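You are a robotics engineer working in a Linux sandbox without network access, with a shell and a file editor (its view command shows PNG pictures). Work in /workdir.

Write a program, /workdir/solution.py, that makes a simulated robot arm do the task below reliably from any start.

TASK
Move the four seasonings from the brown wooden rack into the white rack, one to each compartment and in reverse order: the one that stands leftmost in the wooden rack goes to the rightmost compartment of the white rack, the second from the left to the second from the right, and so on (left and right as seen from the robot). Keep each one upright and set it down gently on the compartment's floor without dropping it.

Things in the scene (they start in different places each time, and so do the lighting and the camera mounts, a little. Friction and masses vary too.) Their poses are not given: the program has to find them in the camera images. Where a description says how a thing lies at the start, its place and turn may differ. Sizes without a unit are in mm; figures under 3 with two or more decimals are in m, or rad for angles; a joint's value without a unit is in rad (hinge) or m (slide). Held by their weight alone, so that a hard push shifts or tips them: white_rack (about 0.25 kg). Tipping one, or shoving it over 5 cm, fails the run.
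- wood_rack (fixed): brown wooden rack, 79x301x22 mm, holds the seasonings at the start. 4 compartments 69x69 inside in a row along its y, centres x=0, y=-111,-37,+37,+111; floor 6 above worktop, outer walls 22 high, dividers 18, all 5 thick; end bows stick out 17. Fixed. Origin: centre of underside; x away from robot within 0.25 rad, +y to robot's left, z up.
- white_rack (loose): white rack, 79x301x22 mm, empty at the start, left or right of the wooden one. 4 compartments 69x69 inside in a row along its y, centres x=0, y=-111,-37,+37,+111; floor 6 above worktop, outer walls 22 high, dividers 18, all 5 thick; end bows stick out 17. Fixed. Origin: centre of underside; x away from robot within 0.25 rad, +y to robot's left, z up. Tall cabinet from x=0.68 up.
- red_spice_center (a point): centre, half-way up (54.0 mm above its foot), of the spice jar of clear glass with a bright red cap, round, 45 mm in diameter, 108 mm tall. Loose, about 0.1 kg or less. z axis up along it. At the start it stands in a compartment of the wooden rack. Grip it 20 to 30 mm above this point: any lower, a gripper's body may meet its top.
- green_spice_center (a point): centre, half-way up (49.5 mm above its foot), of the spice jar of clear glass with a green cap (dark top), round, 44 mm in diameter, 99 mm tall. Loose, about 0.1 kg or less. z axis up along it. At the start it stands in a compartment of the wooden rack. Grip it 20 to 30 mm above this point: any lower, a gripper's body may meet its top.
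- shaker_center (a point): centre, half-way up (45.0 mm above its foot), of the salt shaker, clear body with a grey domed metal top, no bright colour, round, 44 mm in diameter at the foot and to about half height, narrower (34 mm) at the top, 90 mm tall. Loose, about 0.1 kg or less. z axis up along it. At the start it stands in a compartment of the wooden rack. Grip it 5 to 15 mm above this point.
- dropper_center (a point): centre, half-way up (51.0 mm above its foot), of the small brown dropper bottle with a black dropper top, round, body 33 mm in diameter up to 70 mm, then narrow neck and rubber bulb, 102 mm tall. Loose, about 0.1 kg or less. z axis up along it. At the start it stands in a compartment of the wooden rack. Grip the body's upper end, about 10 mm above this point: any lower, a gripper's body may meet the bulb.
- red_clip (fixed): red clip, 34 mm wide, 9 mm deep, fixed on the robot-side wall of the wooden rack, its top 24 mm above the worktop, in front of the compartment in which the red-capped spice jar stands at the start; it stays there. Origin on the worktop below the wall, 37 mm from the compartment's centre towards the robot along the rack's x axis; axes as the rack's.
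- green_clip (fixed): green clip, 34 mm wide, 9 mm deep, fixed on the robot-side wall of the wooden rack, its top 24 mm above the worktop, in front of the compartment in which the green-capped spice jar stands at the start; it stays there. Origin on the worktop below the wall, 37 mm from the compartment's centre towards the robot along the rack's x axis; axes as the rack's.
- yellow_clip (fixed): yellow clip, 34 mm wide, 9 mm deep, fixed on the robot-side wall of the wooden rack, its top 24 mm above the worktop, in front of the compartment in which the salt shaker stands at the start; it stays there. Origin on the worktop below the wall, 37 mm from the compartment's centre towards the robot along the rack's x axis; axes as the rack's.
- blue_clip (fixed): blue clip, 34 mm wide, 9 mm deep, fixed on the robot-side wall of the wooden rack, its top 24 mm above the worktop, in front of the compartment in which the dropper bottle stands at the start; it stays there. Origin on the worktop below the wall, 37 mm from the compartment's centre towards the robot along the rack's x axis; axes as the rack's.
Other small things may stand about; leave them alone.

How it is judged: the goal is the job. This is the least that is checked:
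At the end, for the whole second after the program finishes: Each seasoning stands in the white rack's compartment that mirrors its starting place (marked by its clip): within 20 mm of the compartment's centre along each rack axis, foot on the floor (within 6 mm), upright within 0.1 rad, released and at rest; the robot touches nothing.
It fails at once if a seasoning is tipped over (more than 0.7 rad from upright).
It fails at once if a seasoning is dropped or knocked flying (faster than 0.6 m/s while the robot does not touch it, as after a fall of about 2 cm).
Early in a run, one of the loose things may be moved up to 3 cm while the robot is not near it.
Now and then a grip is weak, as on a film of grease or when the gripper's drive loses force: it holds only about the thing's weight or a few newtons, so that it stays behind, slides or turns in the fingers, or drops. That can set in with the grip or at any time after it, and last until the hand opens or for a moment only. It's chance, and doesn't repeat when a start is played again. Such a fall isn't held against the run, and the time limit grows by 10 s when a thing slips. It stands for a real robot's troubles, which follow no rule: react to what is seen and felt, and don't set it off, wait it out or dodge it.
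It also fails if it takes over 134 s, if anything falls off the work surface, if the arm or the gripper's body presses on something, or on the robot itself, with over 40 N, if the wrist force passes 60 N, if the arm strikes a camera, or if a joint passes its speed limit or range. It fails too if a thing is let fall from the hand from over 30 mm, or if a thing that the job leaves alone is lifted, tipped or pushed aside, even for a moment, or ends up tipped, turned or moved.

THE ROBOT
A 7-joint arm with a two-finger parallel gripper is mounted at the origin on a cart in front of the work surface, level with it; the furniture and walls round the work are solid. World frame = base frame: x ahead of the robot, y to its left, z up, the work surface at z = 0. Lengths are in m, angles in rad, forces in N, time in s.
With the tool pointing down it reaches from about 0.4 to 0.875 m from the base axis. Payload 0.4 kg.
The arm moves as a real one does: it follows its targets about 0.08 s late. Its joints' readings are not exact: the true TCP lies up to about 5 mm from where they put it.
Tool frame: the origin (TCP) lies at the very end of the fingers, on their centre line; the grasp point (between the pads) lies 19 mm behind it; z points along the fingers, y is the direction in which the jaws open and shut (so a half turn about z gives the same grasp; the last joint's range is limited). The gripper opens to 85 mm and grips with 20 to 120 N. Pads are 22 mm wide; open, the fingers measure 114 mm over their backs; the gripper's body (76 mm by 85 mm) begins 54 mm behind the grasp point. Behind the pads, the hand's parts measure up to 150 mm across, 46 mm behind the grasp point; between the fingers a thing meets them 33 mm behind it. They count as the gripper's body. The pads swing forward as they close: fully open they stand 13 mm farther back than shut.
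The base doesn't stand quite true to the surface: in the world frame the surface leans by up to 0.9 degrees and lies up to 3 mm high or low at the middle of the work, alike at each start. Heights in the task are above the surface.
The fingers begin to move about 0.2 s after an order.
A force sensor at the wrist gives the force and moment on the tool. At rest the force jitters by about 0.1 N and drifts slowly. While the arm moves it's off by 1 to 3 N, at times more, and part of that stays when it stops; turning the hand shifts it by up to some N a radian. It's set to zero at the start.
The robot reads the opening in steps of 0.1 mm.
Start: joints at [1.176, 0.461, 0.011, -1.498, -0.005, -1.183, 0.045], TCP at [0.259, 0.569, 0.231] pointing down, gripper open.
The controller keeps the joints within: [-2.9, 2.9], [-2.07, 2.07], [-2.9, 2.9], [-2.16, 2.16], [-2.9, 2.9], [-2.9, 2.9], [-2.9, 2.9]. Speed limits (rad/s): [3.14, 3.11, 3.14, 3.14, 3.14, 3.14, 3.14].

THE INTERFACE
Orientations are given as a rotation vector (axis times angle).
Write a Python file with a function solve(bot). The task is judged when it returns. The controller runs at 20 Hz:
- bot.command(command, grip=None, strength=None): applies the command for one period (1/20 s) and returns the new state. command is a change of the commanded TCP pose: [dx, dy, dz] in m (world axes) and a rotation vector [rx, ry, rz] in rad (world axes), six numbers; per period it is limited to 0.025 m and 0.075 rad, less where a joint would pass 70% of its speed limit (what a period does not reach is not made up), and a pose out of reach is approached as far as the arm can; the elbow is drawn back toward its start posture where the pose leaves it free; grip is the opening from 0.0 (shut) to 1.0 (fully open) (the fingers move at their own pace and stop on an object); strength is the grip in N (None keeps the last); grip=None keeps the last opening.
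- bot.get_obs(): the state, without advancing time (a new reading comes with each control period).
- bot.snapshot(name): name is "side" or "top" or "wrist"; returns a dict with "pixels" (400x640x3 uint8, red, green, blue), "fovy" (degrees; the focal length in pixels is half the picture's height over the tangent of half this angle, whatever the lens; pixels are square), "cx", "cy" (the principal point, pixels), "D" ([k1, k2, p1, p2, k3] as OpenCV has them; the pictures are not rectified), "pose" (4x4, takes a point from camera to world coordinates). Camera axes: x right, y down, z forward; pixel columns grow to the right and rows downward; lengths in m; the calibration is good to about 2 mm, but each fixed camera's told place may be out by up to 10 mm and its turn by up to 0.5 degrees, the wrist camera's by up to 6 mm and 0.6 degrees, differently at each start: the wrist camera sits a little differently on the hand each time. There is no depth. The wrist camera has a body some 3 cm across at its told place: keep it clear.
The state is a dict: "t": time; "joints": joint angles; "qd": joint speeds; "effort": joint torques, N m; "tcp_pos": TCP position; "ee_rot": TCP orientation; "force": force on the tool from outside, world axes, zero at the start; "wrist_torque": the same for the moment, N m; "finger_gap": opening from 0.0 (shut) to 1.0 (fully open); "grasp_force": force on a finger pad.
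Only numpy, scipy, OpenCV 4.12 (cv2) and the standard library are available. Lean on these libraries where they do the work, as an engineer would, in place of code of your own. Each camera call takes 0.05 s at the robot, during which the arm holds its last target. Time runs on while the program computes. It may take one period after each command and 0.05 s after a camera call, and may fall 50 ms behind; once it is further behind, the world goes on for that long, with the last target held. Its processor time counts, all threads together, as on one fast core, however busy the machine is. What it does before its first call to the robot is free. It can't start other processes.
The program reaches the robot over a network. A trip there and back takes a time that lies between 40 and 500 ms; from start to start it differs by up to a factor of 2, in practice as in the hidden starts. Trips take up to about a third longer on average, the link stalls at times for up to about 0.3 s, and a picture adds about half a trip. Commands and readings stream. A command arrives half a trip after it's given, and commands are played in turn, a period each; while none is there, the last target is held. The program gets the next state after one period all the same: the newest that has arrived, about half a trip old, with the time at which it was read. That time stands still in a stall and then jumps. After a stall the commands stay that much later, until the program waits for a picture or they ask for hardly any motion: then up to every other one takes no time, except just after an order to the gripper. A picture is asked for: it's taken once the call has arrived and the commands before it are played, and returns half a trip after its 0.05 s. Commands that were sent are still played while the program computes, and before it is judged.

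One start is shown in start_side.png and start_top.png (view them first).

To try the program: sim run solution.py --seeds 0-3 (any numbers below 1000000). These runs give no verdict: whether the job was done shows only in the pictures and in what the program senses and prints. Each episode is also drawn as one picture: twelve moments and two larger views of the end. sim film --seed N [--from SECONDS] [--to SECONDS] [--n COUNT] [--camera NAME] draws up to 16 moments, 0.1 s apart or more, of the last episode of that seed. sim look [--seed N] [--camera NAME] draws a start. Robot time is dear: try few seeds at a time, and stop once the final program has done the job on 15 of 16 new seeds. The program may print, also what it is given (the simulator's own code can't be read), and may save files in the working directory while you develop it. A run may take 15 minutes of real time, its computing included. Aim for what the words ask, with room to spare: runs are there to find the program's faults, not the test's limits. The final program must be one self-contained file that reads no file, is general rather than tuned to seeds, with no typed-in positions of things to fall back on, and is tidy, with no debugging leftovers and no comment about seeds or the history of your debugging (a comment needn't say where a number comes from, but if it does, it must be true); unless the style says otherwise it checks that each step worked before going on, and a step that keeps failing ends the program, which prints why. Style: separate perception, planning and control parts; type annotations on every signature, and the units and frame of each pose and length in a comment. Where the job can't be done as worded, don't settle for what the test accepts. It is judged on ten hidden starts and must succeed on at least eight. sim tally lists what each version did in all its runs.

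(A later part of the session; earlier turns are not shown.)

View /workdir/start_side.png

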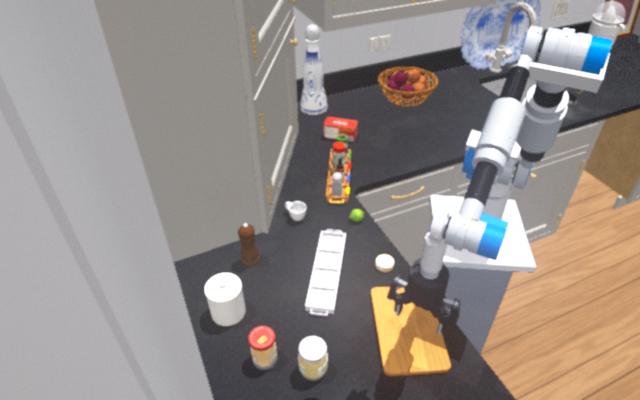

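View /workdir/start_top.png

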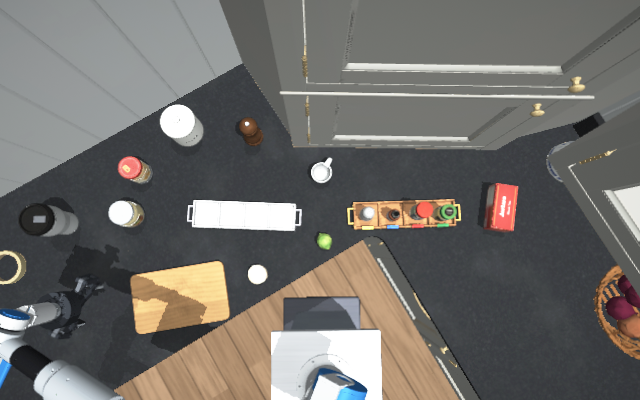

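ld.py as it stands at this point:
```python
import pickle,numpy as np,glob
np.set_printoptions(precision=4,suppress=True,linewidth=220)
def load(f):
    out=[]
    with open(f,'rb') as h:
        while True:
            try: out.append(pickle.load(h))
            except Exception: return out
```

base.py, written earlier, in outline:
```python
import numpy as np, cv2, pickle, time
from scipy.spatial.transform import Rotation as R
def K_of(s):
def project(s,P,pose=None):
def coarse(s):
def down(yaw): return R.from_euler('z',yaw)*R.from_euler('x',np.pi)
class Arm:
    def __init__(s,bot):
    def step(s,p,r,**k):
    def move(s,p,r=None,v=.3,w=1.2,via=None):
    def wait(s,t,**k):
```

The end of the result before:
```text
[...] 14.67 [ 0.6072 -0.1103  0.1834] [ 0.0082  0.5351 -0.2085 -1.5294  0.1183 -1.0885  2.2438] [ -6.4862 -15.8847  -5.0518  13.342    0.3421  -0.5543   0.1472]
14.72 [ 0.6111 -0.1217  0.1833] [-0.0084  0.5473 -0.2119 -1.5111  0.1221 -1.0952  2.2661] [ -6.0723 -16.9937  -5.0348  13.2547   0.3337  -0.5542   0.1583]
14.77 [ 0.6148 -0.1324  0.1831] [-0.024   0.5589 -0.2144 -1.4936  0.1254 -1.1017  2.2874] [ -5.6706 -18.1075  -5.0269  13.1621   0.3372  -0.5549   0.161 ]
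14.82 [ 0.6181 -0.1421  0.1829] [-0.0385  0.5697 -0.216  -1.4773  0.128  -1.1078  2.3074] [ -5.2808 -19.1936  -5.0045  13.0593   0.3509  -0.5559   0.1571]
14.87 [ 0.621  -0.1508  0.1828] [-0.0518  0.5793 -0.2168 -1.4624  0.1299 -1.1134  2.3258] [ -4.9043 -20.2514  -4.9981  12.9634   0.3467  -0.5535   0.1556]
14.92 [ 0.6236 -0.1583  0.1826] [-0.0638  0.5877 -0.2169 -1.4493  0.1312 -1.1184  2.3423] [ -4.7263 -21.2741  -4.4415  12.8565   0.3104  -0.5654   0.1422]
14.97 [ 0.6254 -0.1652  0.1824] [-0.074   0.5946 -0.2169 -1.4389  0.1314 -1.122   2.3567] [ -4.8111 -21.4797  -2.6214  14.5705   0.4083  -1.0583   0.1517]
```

```bash
cd /workdir; cat > kin.py <<'E'
from ld import *
from scipy.spatial.transform import Rotation as R
from scipy.optimize import least_squares
def fk(q,d,sg=(1,1,1,-1,1,-1,1)):
    Rm=np.eye(3);p=np.zeros(3);out=[]
    for i,(ax,L) in enumerate(zip('zyzyzyz',(d[0],0,d[1],0,d[2],0,d[3]))):
        Rm=Rm@R.from_euler(ax,sg[i]*q[i]).as_matrix(); p=p+Rm[:,2]*L; out.append((p,Rm))
    return out
if __name__=='__main__':
    O=[e[3] for f in glob.glob('data/r_*') for e in load(f) if e[0]=='c'][::40]
    r=least_squares(lambda d:np.concatenate([fk(o['joints'],d)[-1][0]-o['tcp_pos'] for o in O]),[.3,.4,.4,.3]);print(r.x,abs(r.fun).max())
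    o=O[5];print(fk(o['joints'],r.x)[-1][1],R.from_rotvec(o['ee_rot']).as_matrix())
E
python3 kin.py; python3 - <<'E'
import pickle,glob,cv2,numpy as np
d=pickle.load(open(sorted(glob.glob('/workdir/data/p0_*'))[0],'rb'))
z=lambda im,x,y,w,h,f: cv2.resize(im[y:y+h,x:x+w,::-1],None,fx=f,fy=f,interpolation=cv2.INTER_CUBIC)
a=z(d['top']['pixels'],440,40,200,240,4); b=z(d['side']['pixels'],230,0,280,240,4)
cv2.imwrite('/workdir/pics/v.png',np.hstack([a,b]))
E
sim film --seed 0 --from 68 --to 70.3 --n 4 --camera top;sim film --seed 0 --from 68 --to 70.3 --n 4 --camera side
```

View /workdir/pics/v.png

```text
[-0.3349  0.4449  0.4547 -0.3435] 0.04094082549501449
[[-0.2279  0.9737 -0.0015]
 [ 0.9737  0.2279  0.0009]
 [ 0.0012 -0.0013 -1.    ]] [[ 0.2283 -0.9736 -0.0015]
 [-0.9736 -0.2283  0.0009]
 [-0.0012  0.0013 -1.    ]]
picture: /workdir/pics/part_0_0.png
picture: /workdir/pics/part_1_0.png
```

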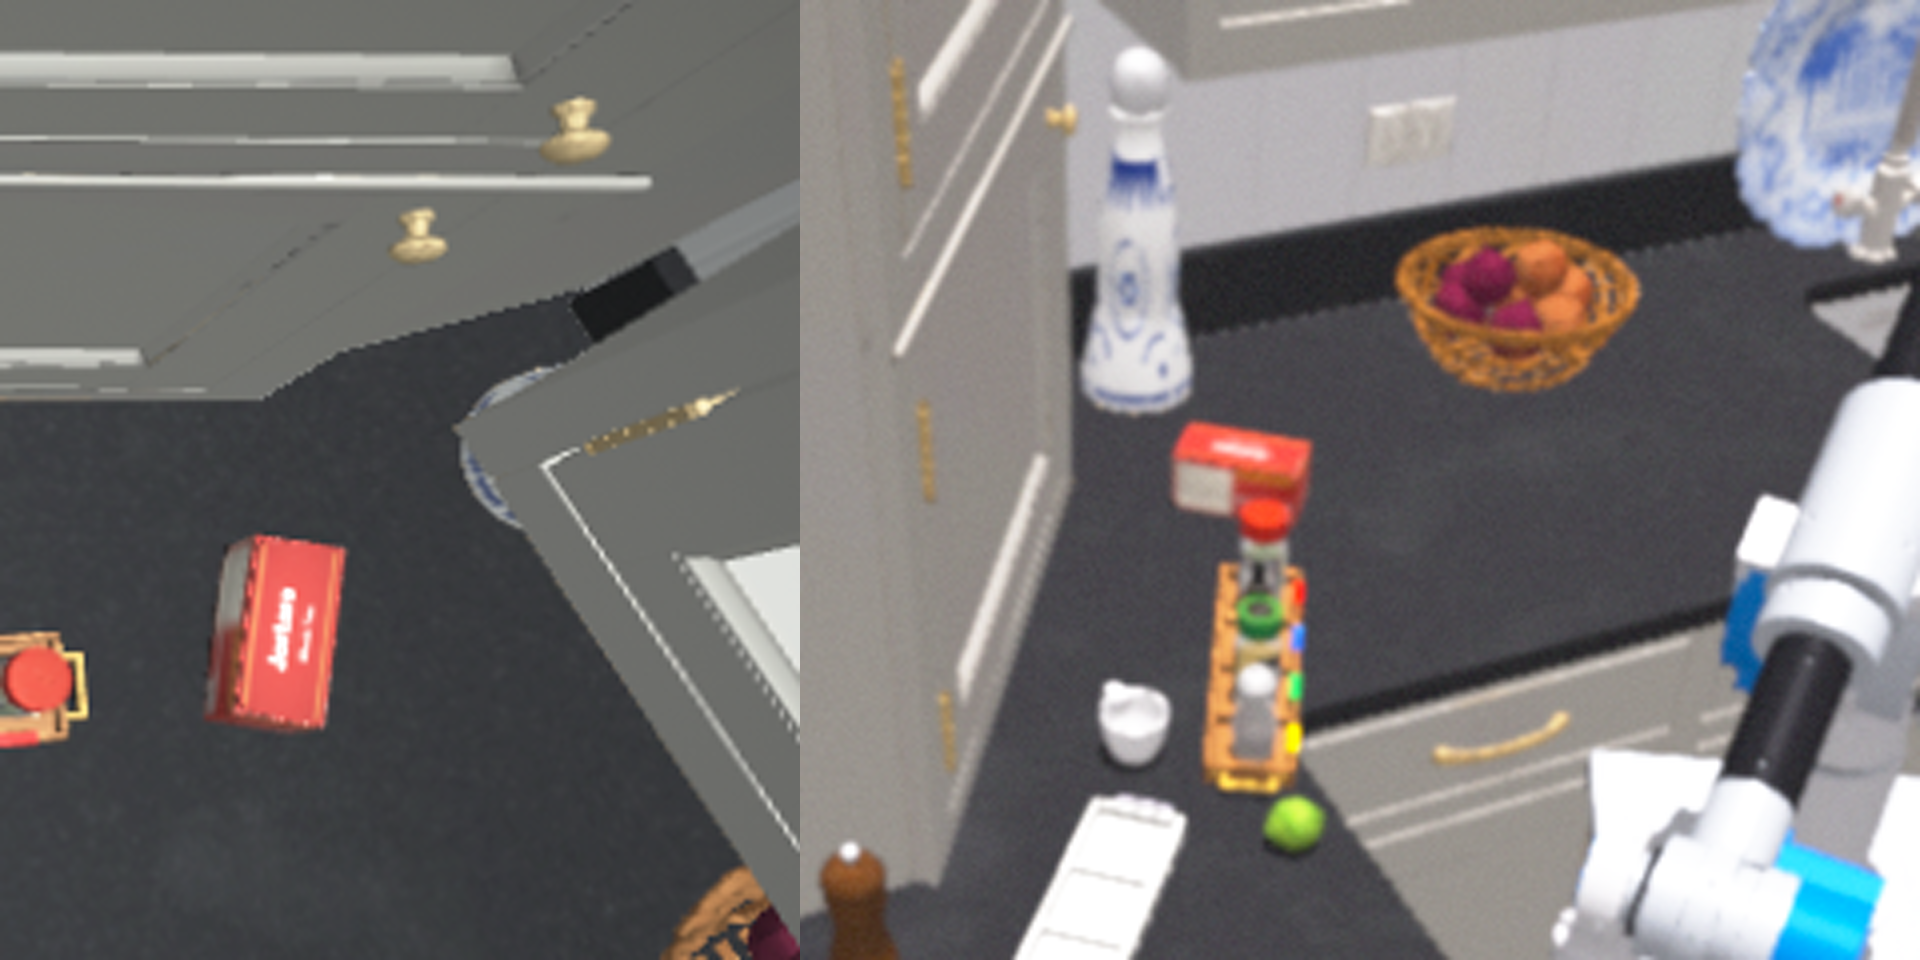

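```bash
cd /workdir; cat > kin2.py <<'E'
from kin import *
import cv2
from base import K_of,project
O=[e[3] for f in glob.glob('data/r_*') for e in load(f) if e[0]=='c'][::20]
def f2(q,d):
    F=fk(q,[0,0,0,0]); return np.array([0,0,d[0]])+F[2][1]@[d[1],d[2],d[3]]+F[3][1]@[d[4],0,d[5]]+F[4][1]@[d[6],d[7],0]
r=least_squares(lambda d:np.concatenate([f2(o['joints'],d)-o['tcp_pos'] for o in O]),[0,0,0,.4,0,.4,0,0]);print(r.x,abs(r.fun).max())
d=pickle.load(open(sorted(glob.glob('/workdir/data/p0_*'))[0],'rb'))
def tri(a,b):
    r=least_squares(lambda p:np.r_[project(d['top'],p)-a,project(d['side'],p)-b],[.5,0,.3]);return r.x,r.fun
def bp(s,uv,z):
    n=cv2.undistortPoints(np.array([[uv]],'f8'),K_of(s),np.array(s['D']))[0,0]; T=np.array(s['pose']); v=T[:3,:3]@np.r_[n,1]; return T[:3,3]+v*(z-T[2,3])/v[2]
t=lambda u,v:(440+u/4-.4,40+v/4-.4); s=lambda u,v:(230+(u-800)/4-.4,v/4-.4)
c=tri(t(456,430),s(1187,80));print('corner',c)
print('edge',bp(d['top'],t(799,930),c[0][2]),bp(d['side'],s(1760,5),c[0][2]),bp(d['top'],t(799,250),c[0][2]),bp(d['side'],s(1097,2),c[0][2]))
print('knob',tri(t(418,250),s(1068,118)),'rail',tri(t(650,182),s(1070,17)))
print('foot',bp(d['top'],t(263,398),0),bp(d['top'],t(0,398),0))
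im=np.hstack([cv2.resize(d['top']['pixels'][240:400,0:160,::-1],None,fx=5,fy=5),cv2.resize(d['side']['pixels'][180:340,370:530,::-1],None,fx=5,fy=5)])
a=cv2.imread('pics/film_15_0.png')[775:935,1040:1200];b=cv2.imread('pics/film_15_2.png')[740:900,900:1060]
cv2.imwrite('pics/v.png',np.vstack([im,cv2.resize(np.hstack([a,b]),None,fx=5,fy=5)]))
E
python3 kin2.py
```

View /workdir/pics/v.png

View /workdir/pics/part_1_0.png

```text
[-0.0482 -0.007   0.0435  0.5091  0.054   0.4393 -0.0401 -0.0687] 0.01739559186684969
corner (array([ 0.5549, -0.4442,  0.4864]), array([ 0.0038,  0.1117, -0.1918, -0.0428]))
edge [ 0.3092 -0.5906  0.4864] [ 0.0298 -0.717   0.4864] [ 0.6433 -0.6178  0.4864] [ 0.6586 -0.6276  0.4864]
knob (array([ 0.6603, -0.4518,  0.4438]), array([-0.0035, -0.0602,  0.0996,  0.0276])) rail (array([ 0.6727, -0.5369,  0.5035]), array([ 0.0247,  0.3779, -0.6767, -0.1986]))
foot [ 0.6864 -0.5458  0.    ] [ 0.6894 -0.3462  0.    ]
```

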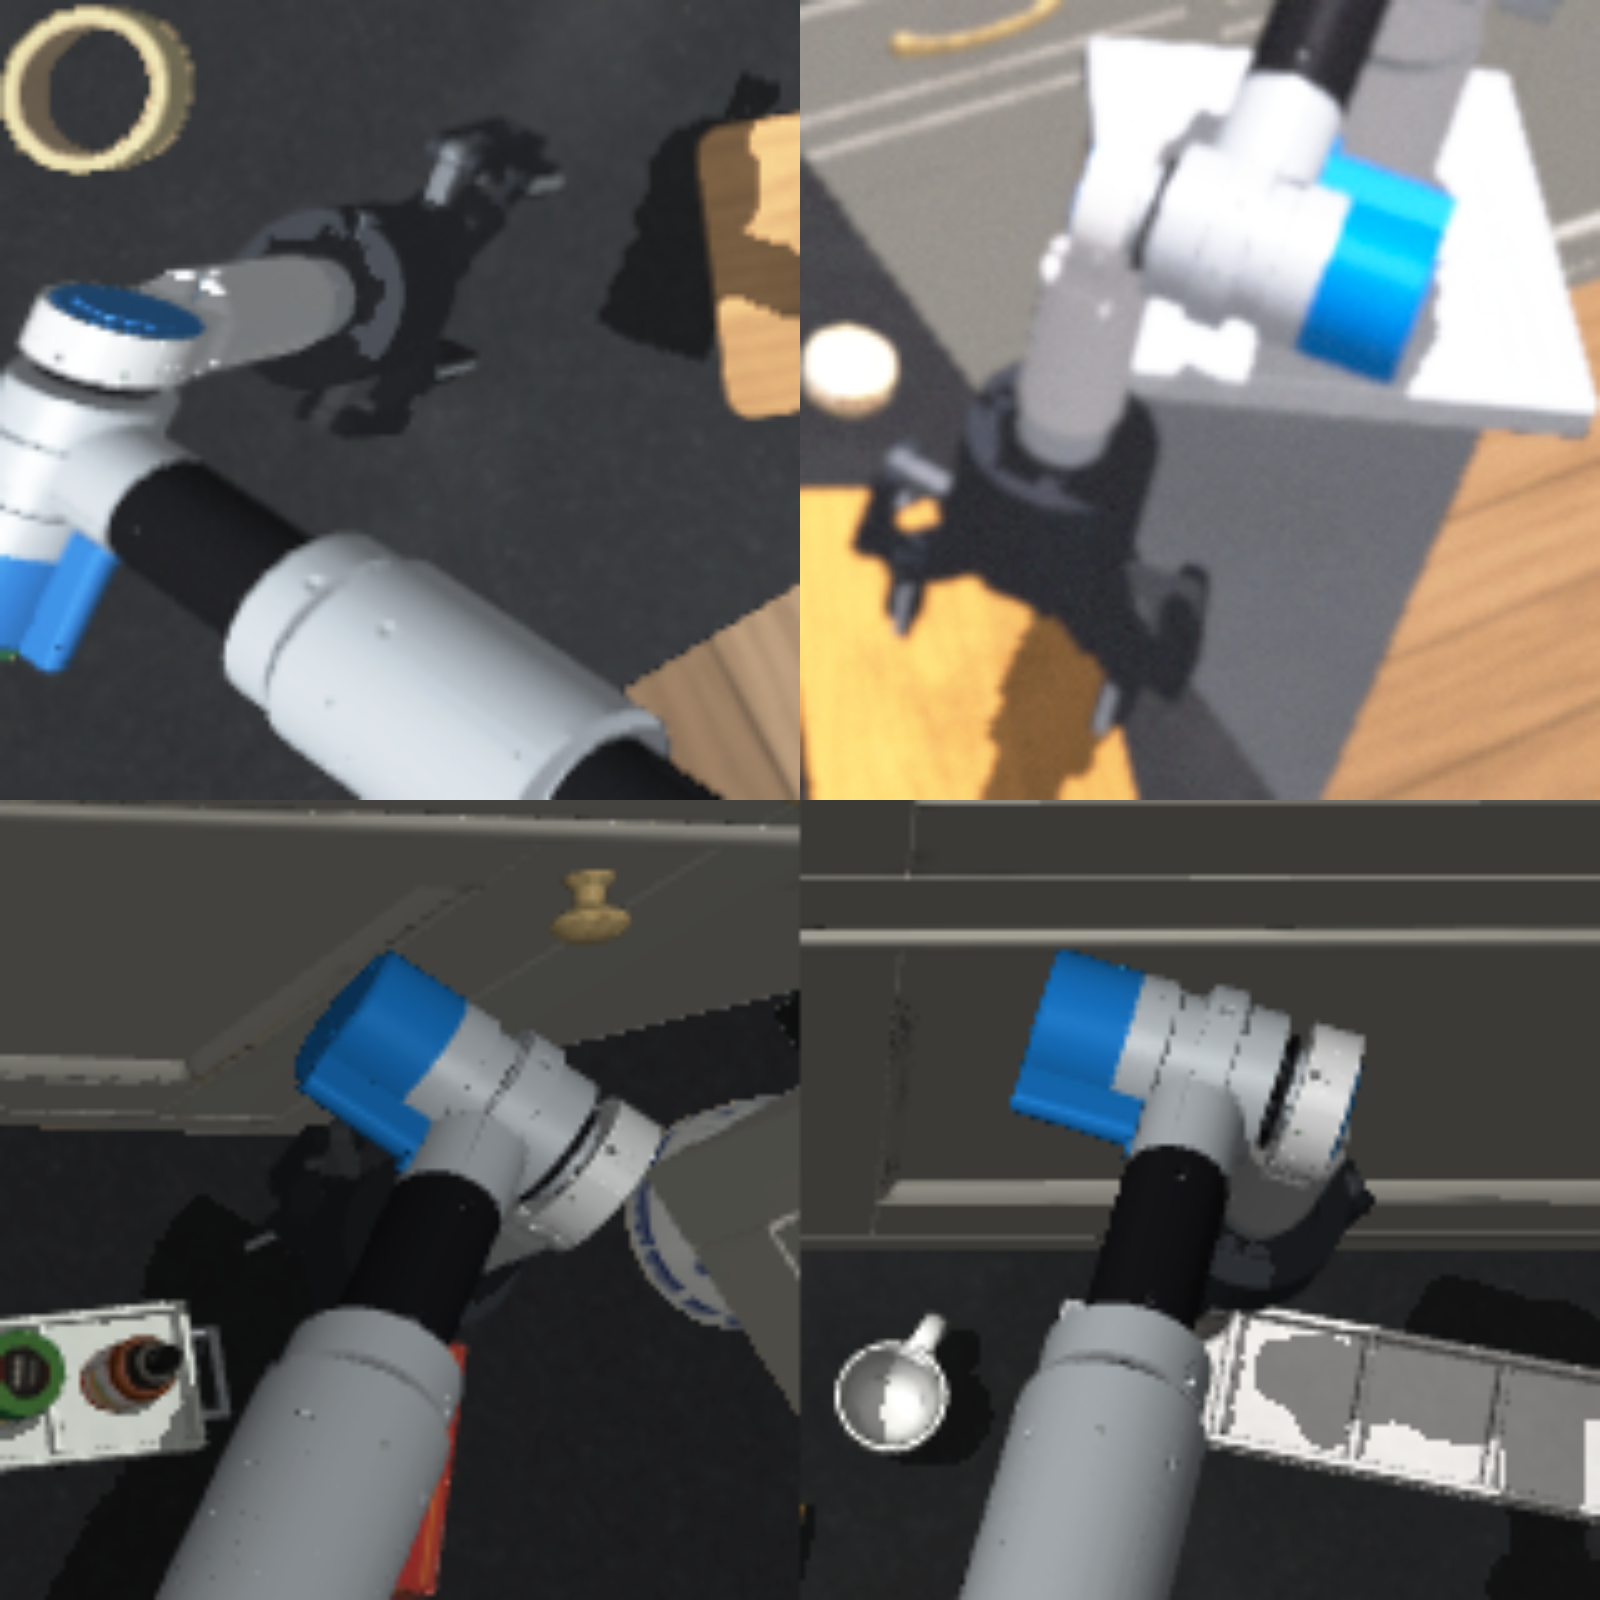

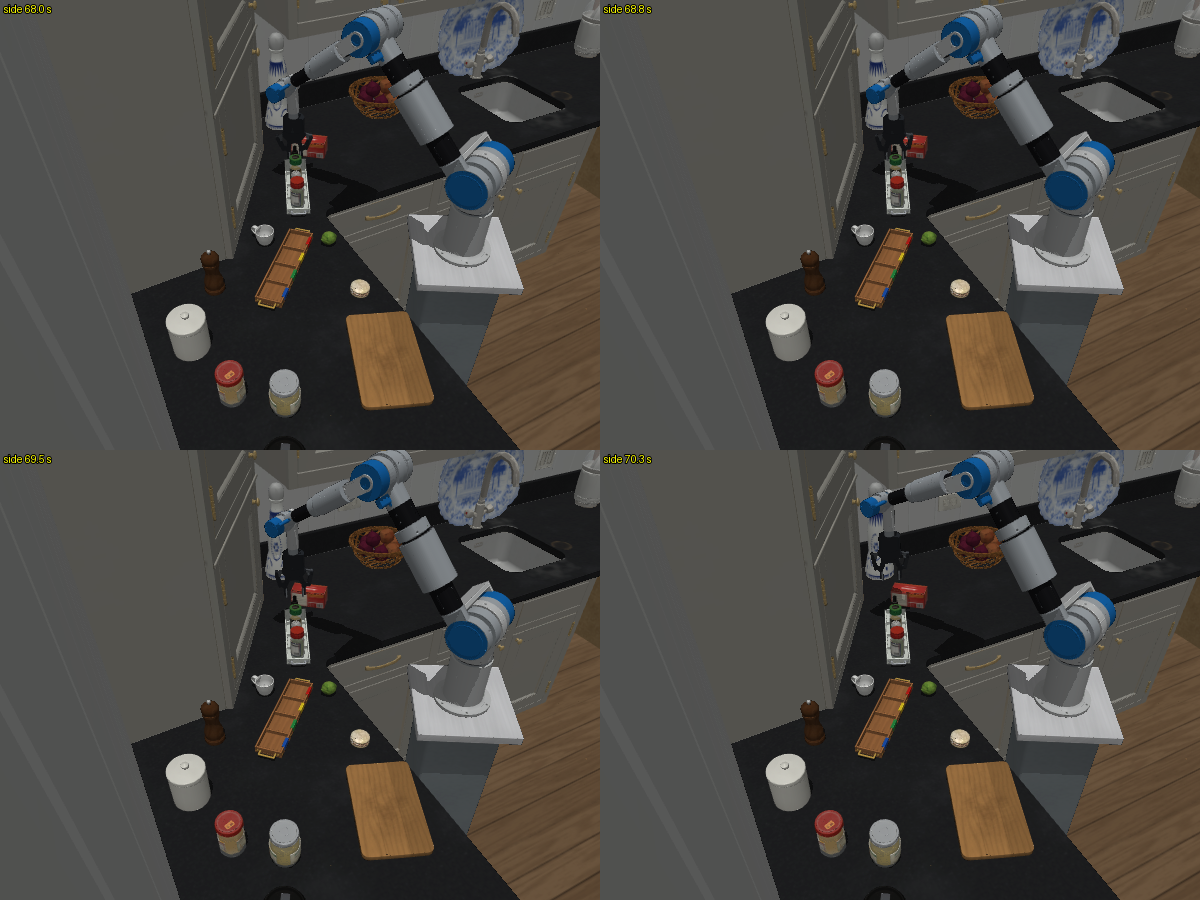

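```bash
cd /workdir; cat base.py > probe2.py; cat >> probe2.py <<'E'
def solve(bot):
    a=Arm(bot)
    def ori(yaw,t): return down(yaw)*R.from_euler('y',t)
    a.move([.5,.2,.24],ori(0,0)); a.move([.5,.2,.24],ori(0,.3)); a.move([.5,.1,.24],ori(-.9,.3)); a.snap('a','top'); a.snap('a','side'); a.snap('a')
    a.move([.53,-.2,.2],ori(-1.5,.3)); a.wait(.5); a.snap('a','top'); a.snap('a','side'); a.snap('a')
    pickle.dump((a.snaps,a.log),open('data/p2.pkl','wb'))
E
sim run probe2.py --seeds 3; cat > kin3.py <<'E'
from kin import *
import cv2
sn,log=pickle.load(open('data/p2.pkl','rb'))
O=[e[3] for f in glob.glob('data/r_*') for e in load(f) if e[0]=='c'][::20]+[o for p,o in log][::2]
A=[];b=[]
for o in O:
    F=fk(o['joints'],[0]*4); A.append(np.hstack([np.eye(3)[:,2:]]+[F[i][1][:,c] for i,c in ((0,[0,1]),(1,[0]),(2,[0,1,2]),(3,[0]),(4,[0,1,2]),(5,[0]),(6,[0,1,2]))])); b.append(o['tcp_pos'])
A=np.vstack(A);b=np.concatenate(b);x=np.linalg.lstsq(A,b,rcond=1e-6)[0];print(x,abs(A@x-b).max())
print(max((R.from_matrix(fk(o['joints'],[0]*4)[-1][1])*R.from_euler('z',np.pi)*R.from_rotvec(o['ee_rot']).inv()).magnitude() for o in O))
for s in sn: print(s['obs']['joints'],R.from_rotvec(s['obs']['ee_rot']).apply([0,0,1]))
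ims=[s['pixels'][:,:,::-1] for s in sn]; cv2.imwrite('pics/v.png',np.vstack([np.hstack(ims[:3]),np.hstack(ims[3:])]))
E
python3 kin3.py
```

View /workdir/pics/v.png

```text
seed 3: ran (10.25 s)
  peaks (forces smoothed over 0.04 s; joint_speed as a share of its limit): {'wrist_N': 1.47, 'joint_speed': 0.42}
seed 3 drawn, picture: /workdir/pics/film_16_3.png
1 run
[ 0.2726  0.      0.0761 -0.     -0.     -0.0598  0.4756 -0.     -0.     -0.0415  0.4453  0.      0.      0.      0.2986] 1.887379141862766e-15
0.00038878281482448757
[ 0.8014  0.286  -0.4496 -1.8422 -0.2037 -0.9617  1.3835] [ 0.184  -0.2346 -0.9545]
[ 0.7805  0.2736 -0.4242 -1.8491 -0.2153 -0.9633  1.3921] [ 0.1849 -0.2322 -0.9549]
[ 0.7617  0.2671 -0.4014 -1.8534 -0.2253 -0.9646  1.3997] [ 0.1846 -0.2323 -0.955 ]
[ 0.1429  0.4306 -0.3914 -1.7478 -0.1634 -0.9136  1.3863] [ 0.0214 -0.2959 -0.955 ]
[ 0.1276  0.4241 -0.371  -1.752  -0.1765 -0.9146  1.3962] [ 0.0212 -0.2959 -0.955 ]
[ 0.1136  0.4185 -0.3525 -1.7557 -0.188  -0.9155  1.4049] [ 0.0212 -0.2959 -0.955 ]
```

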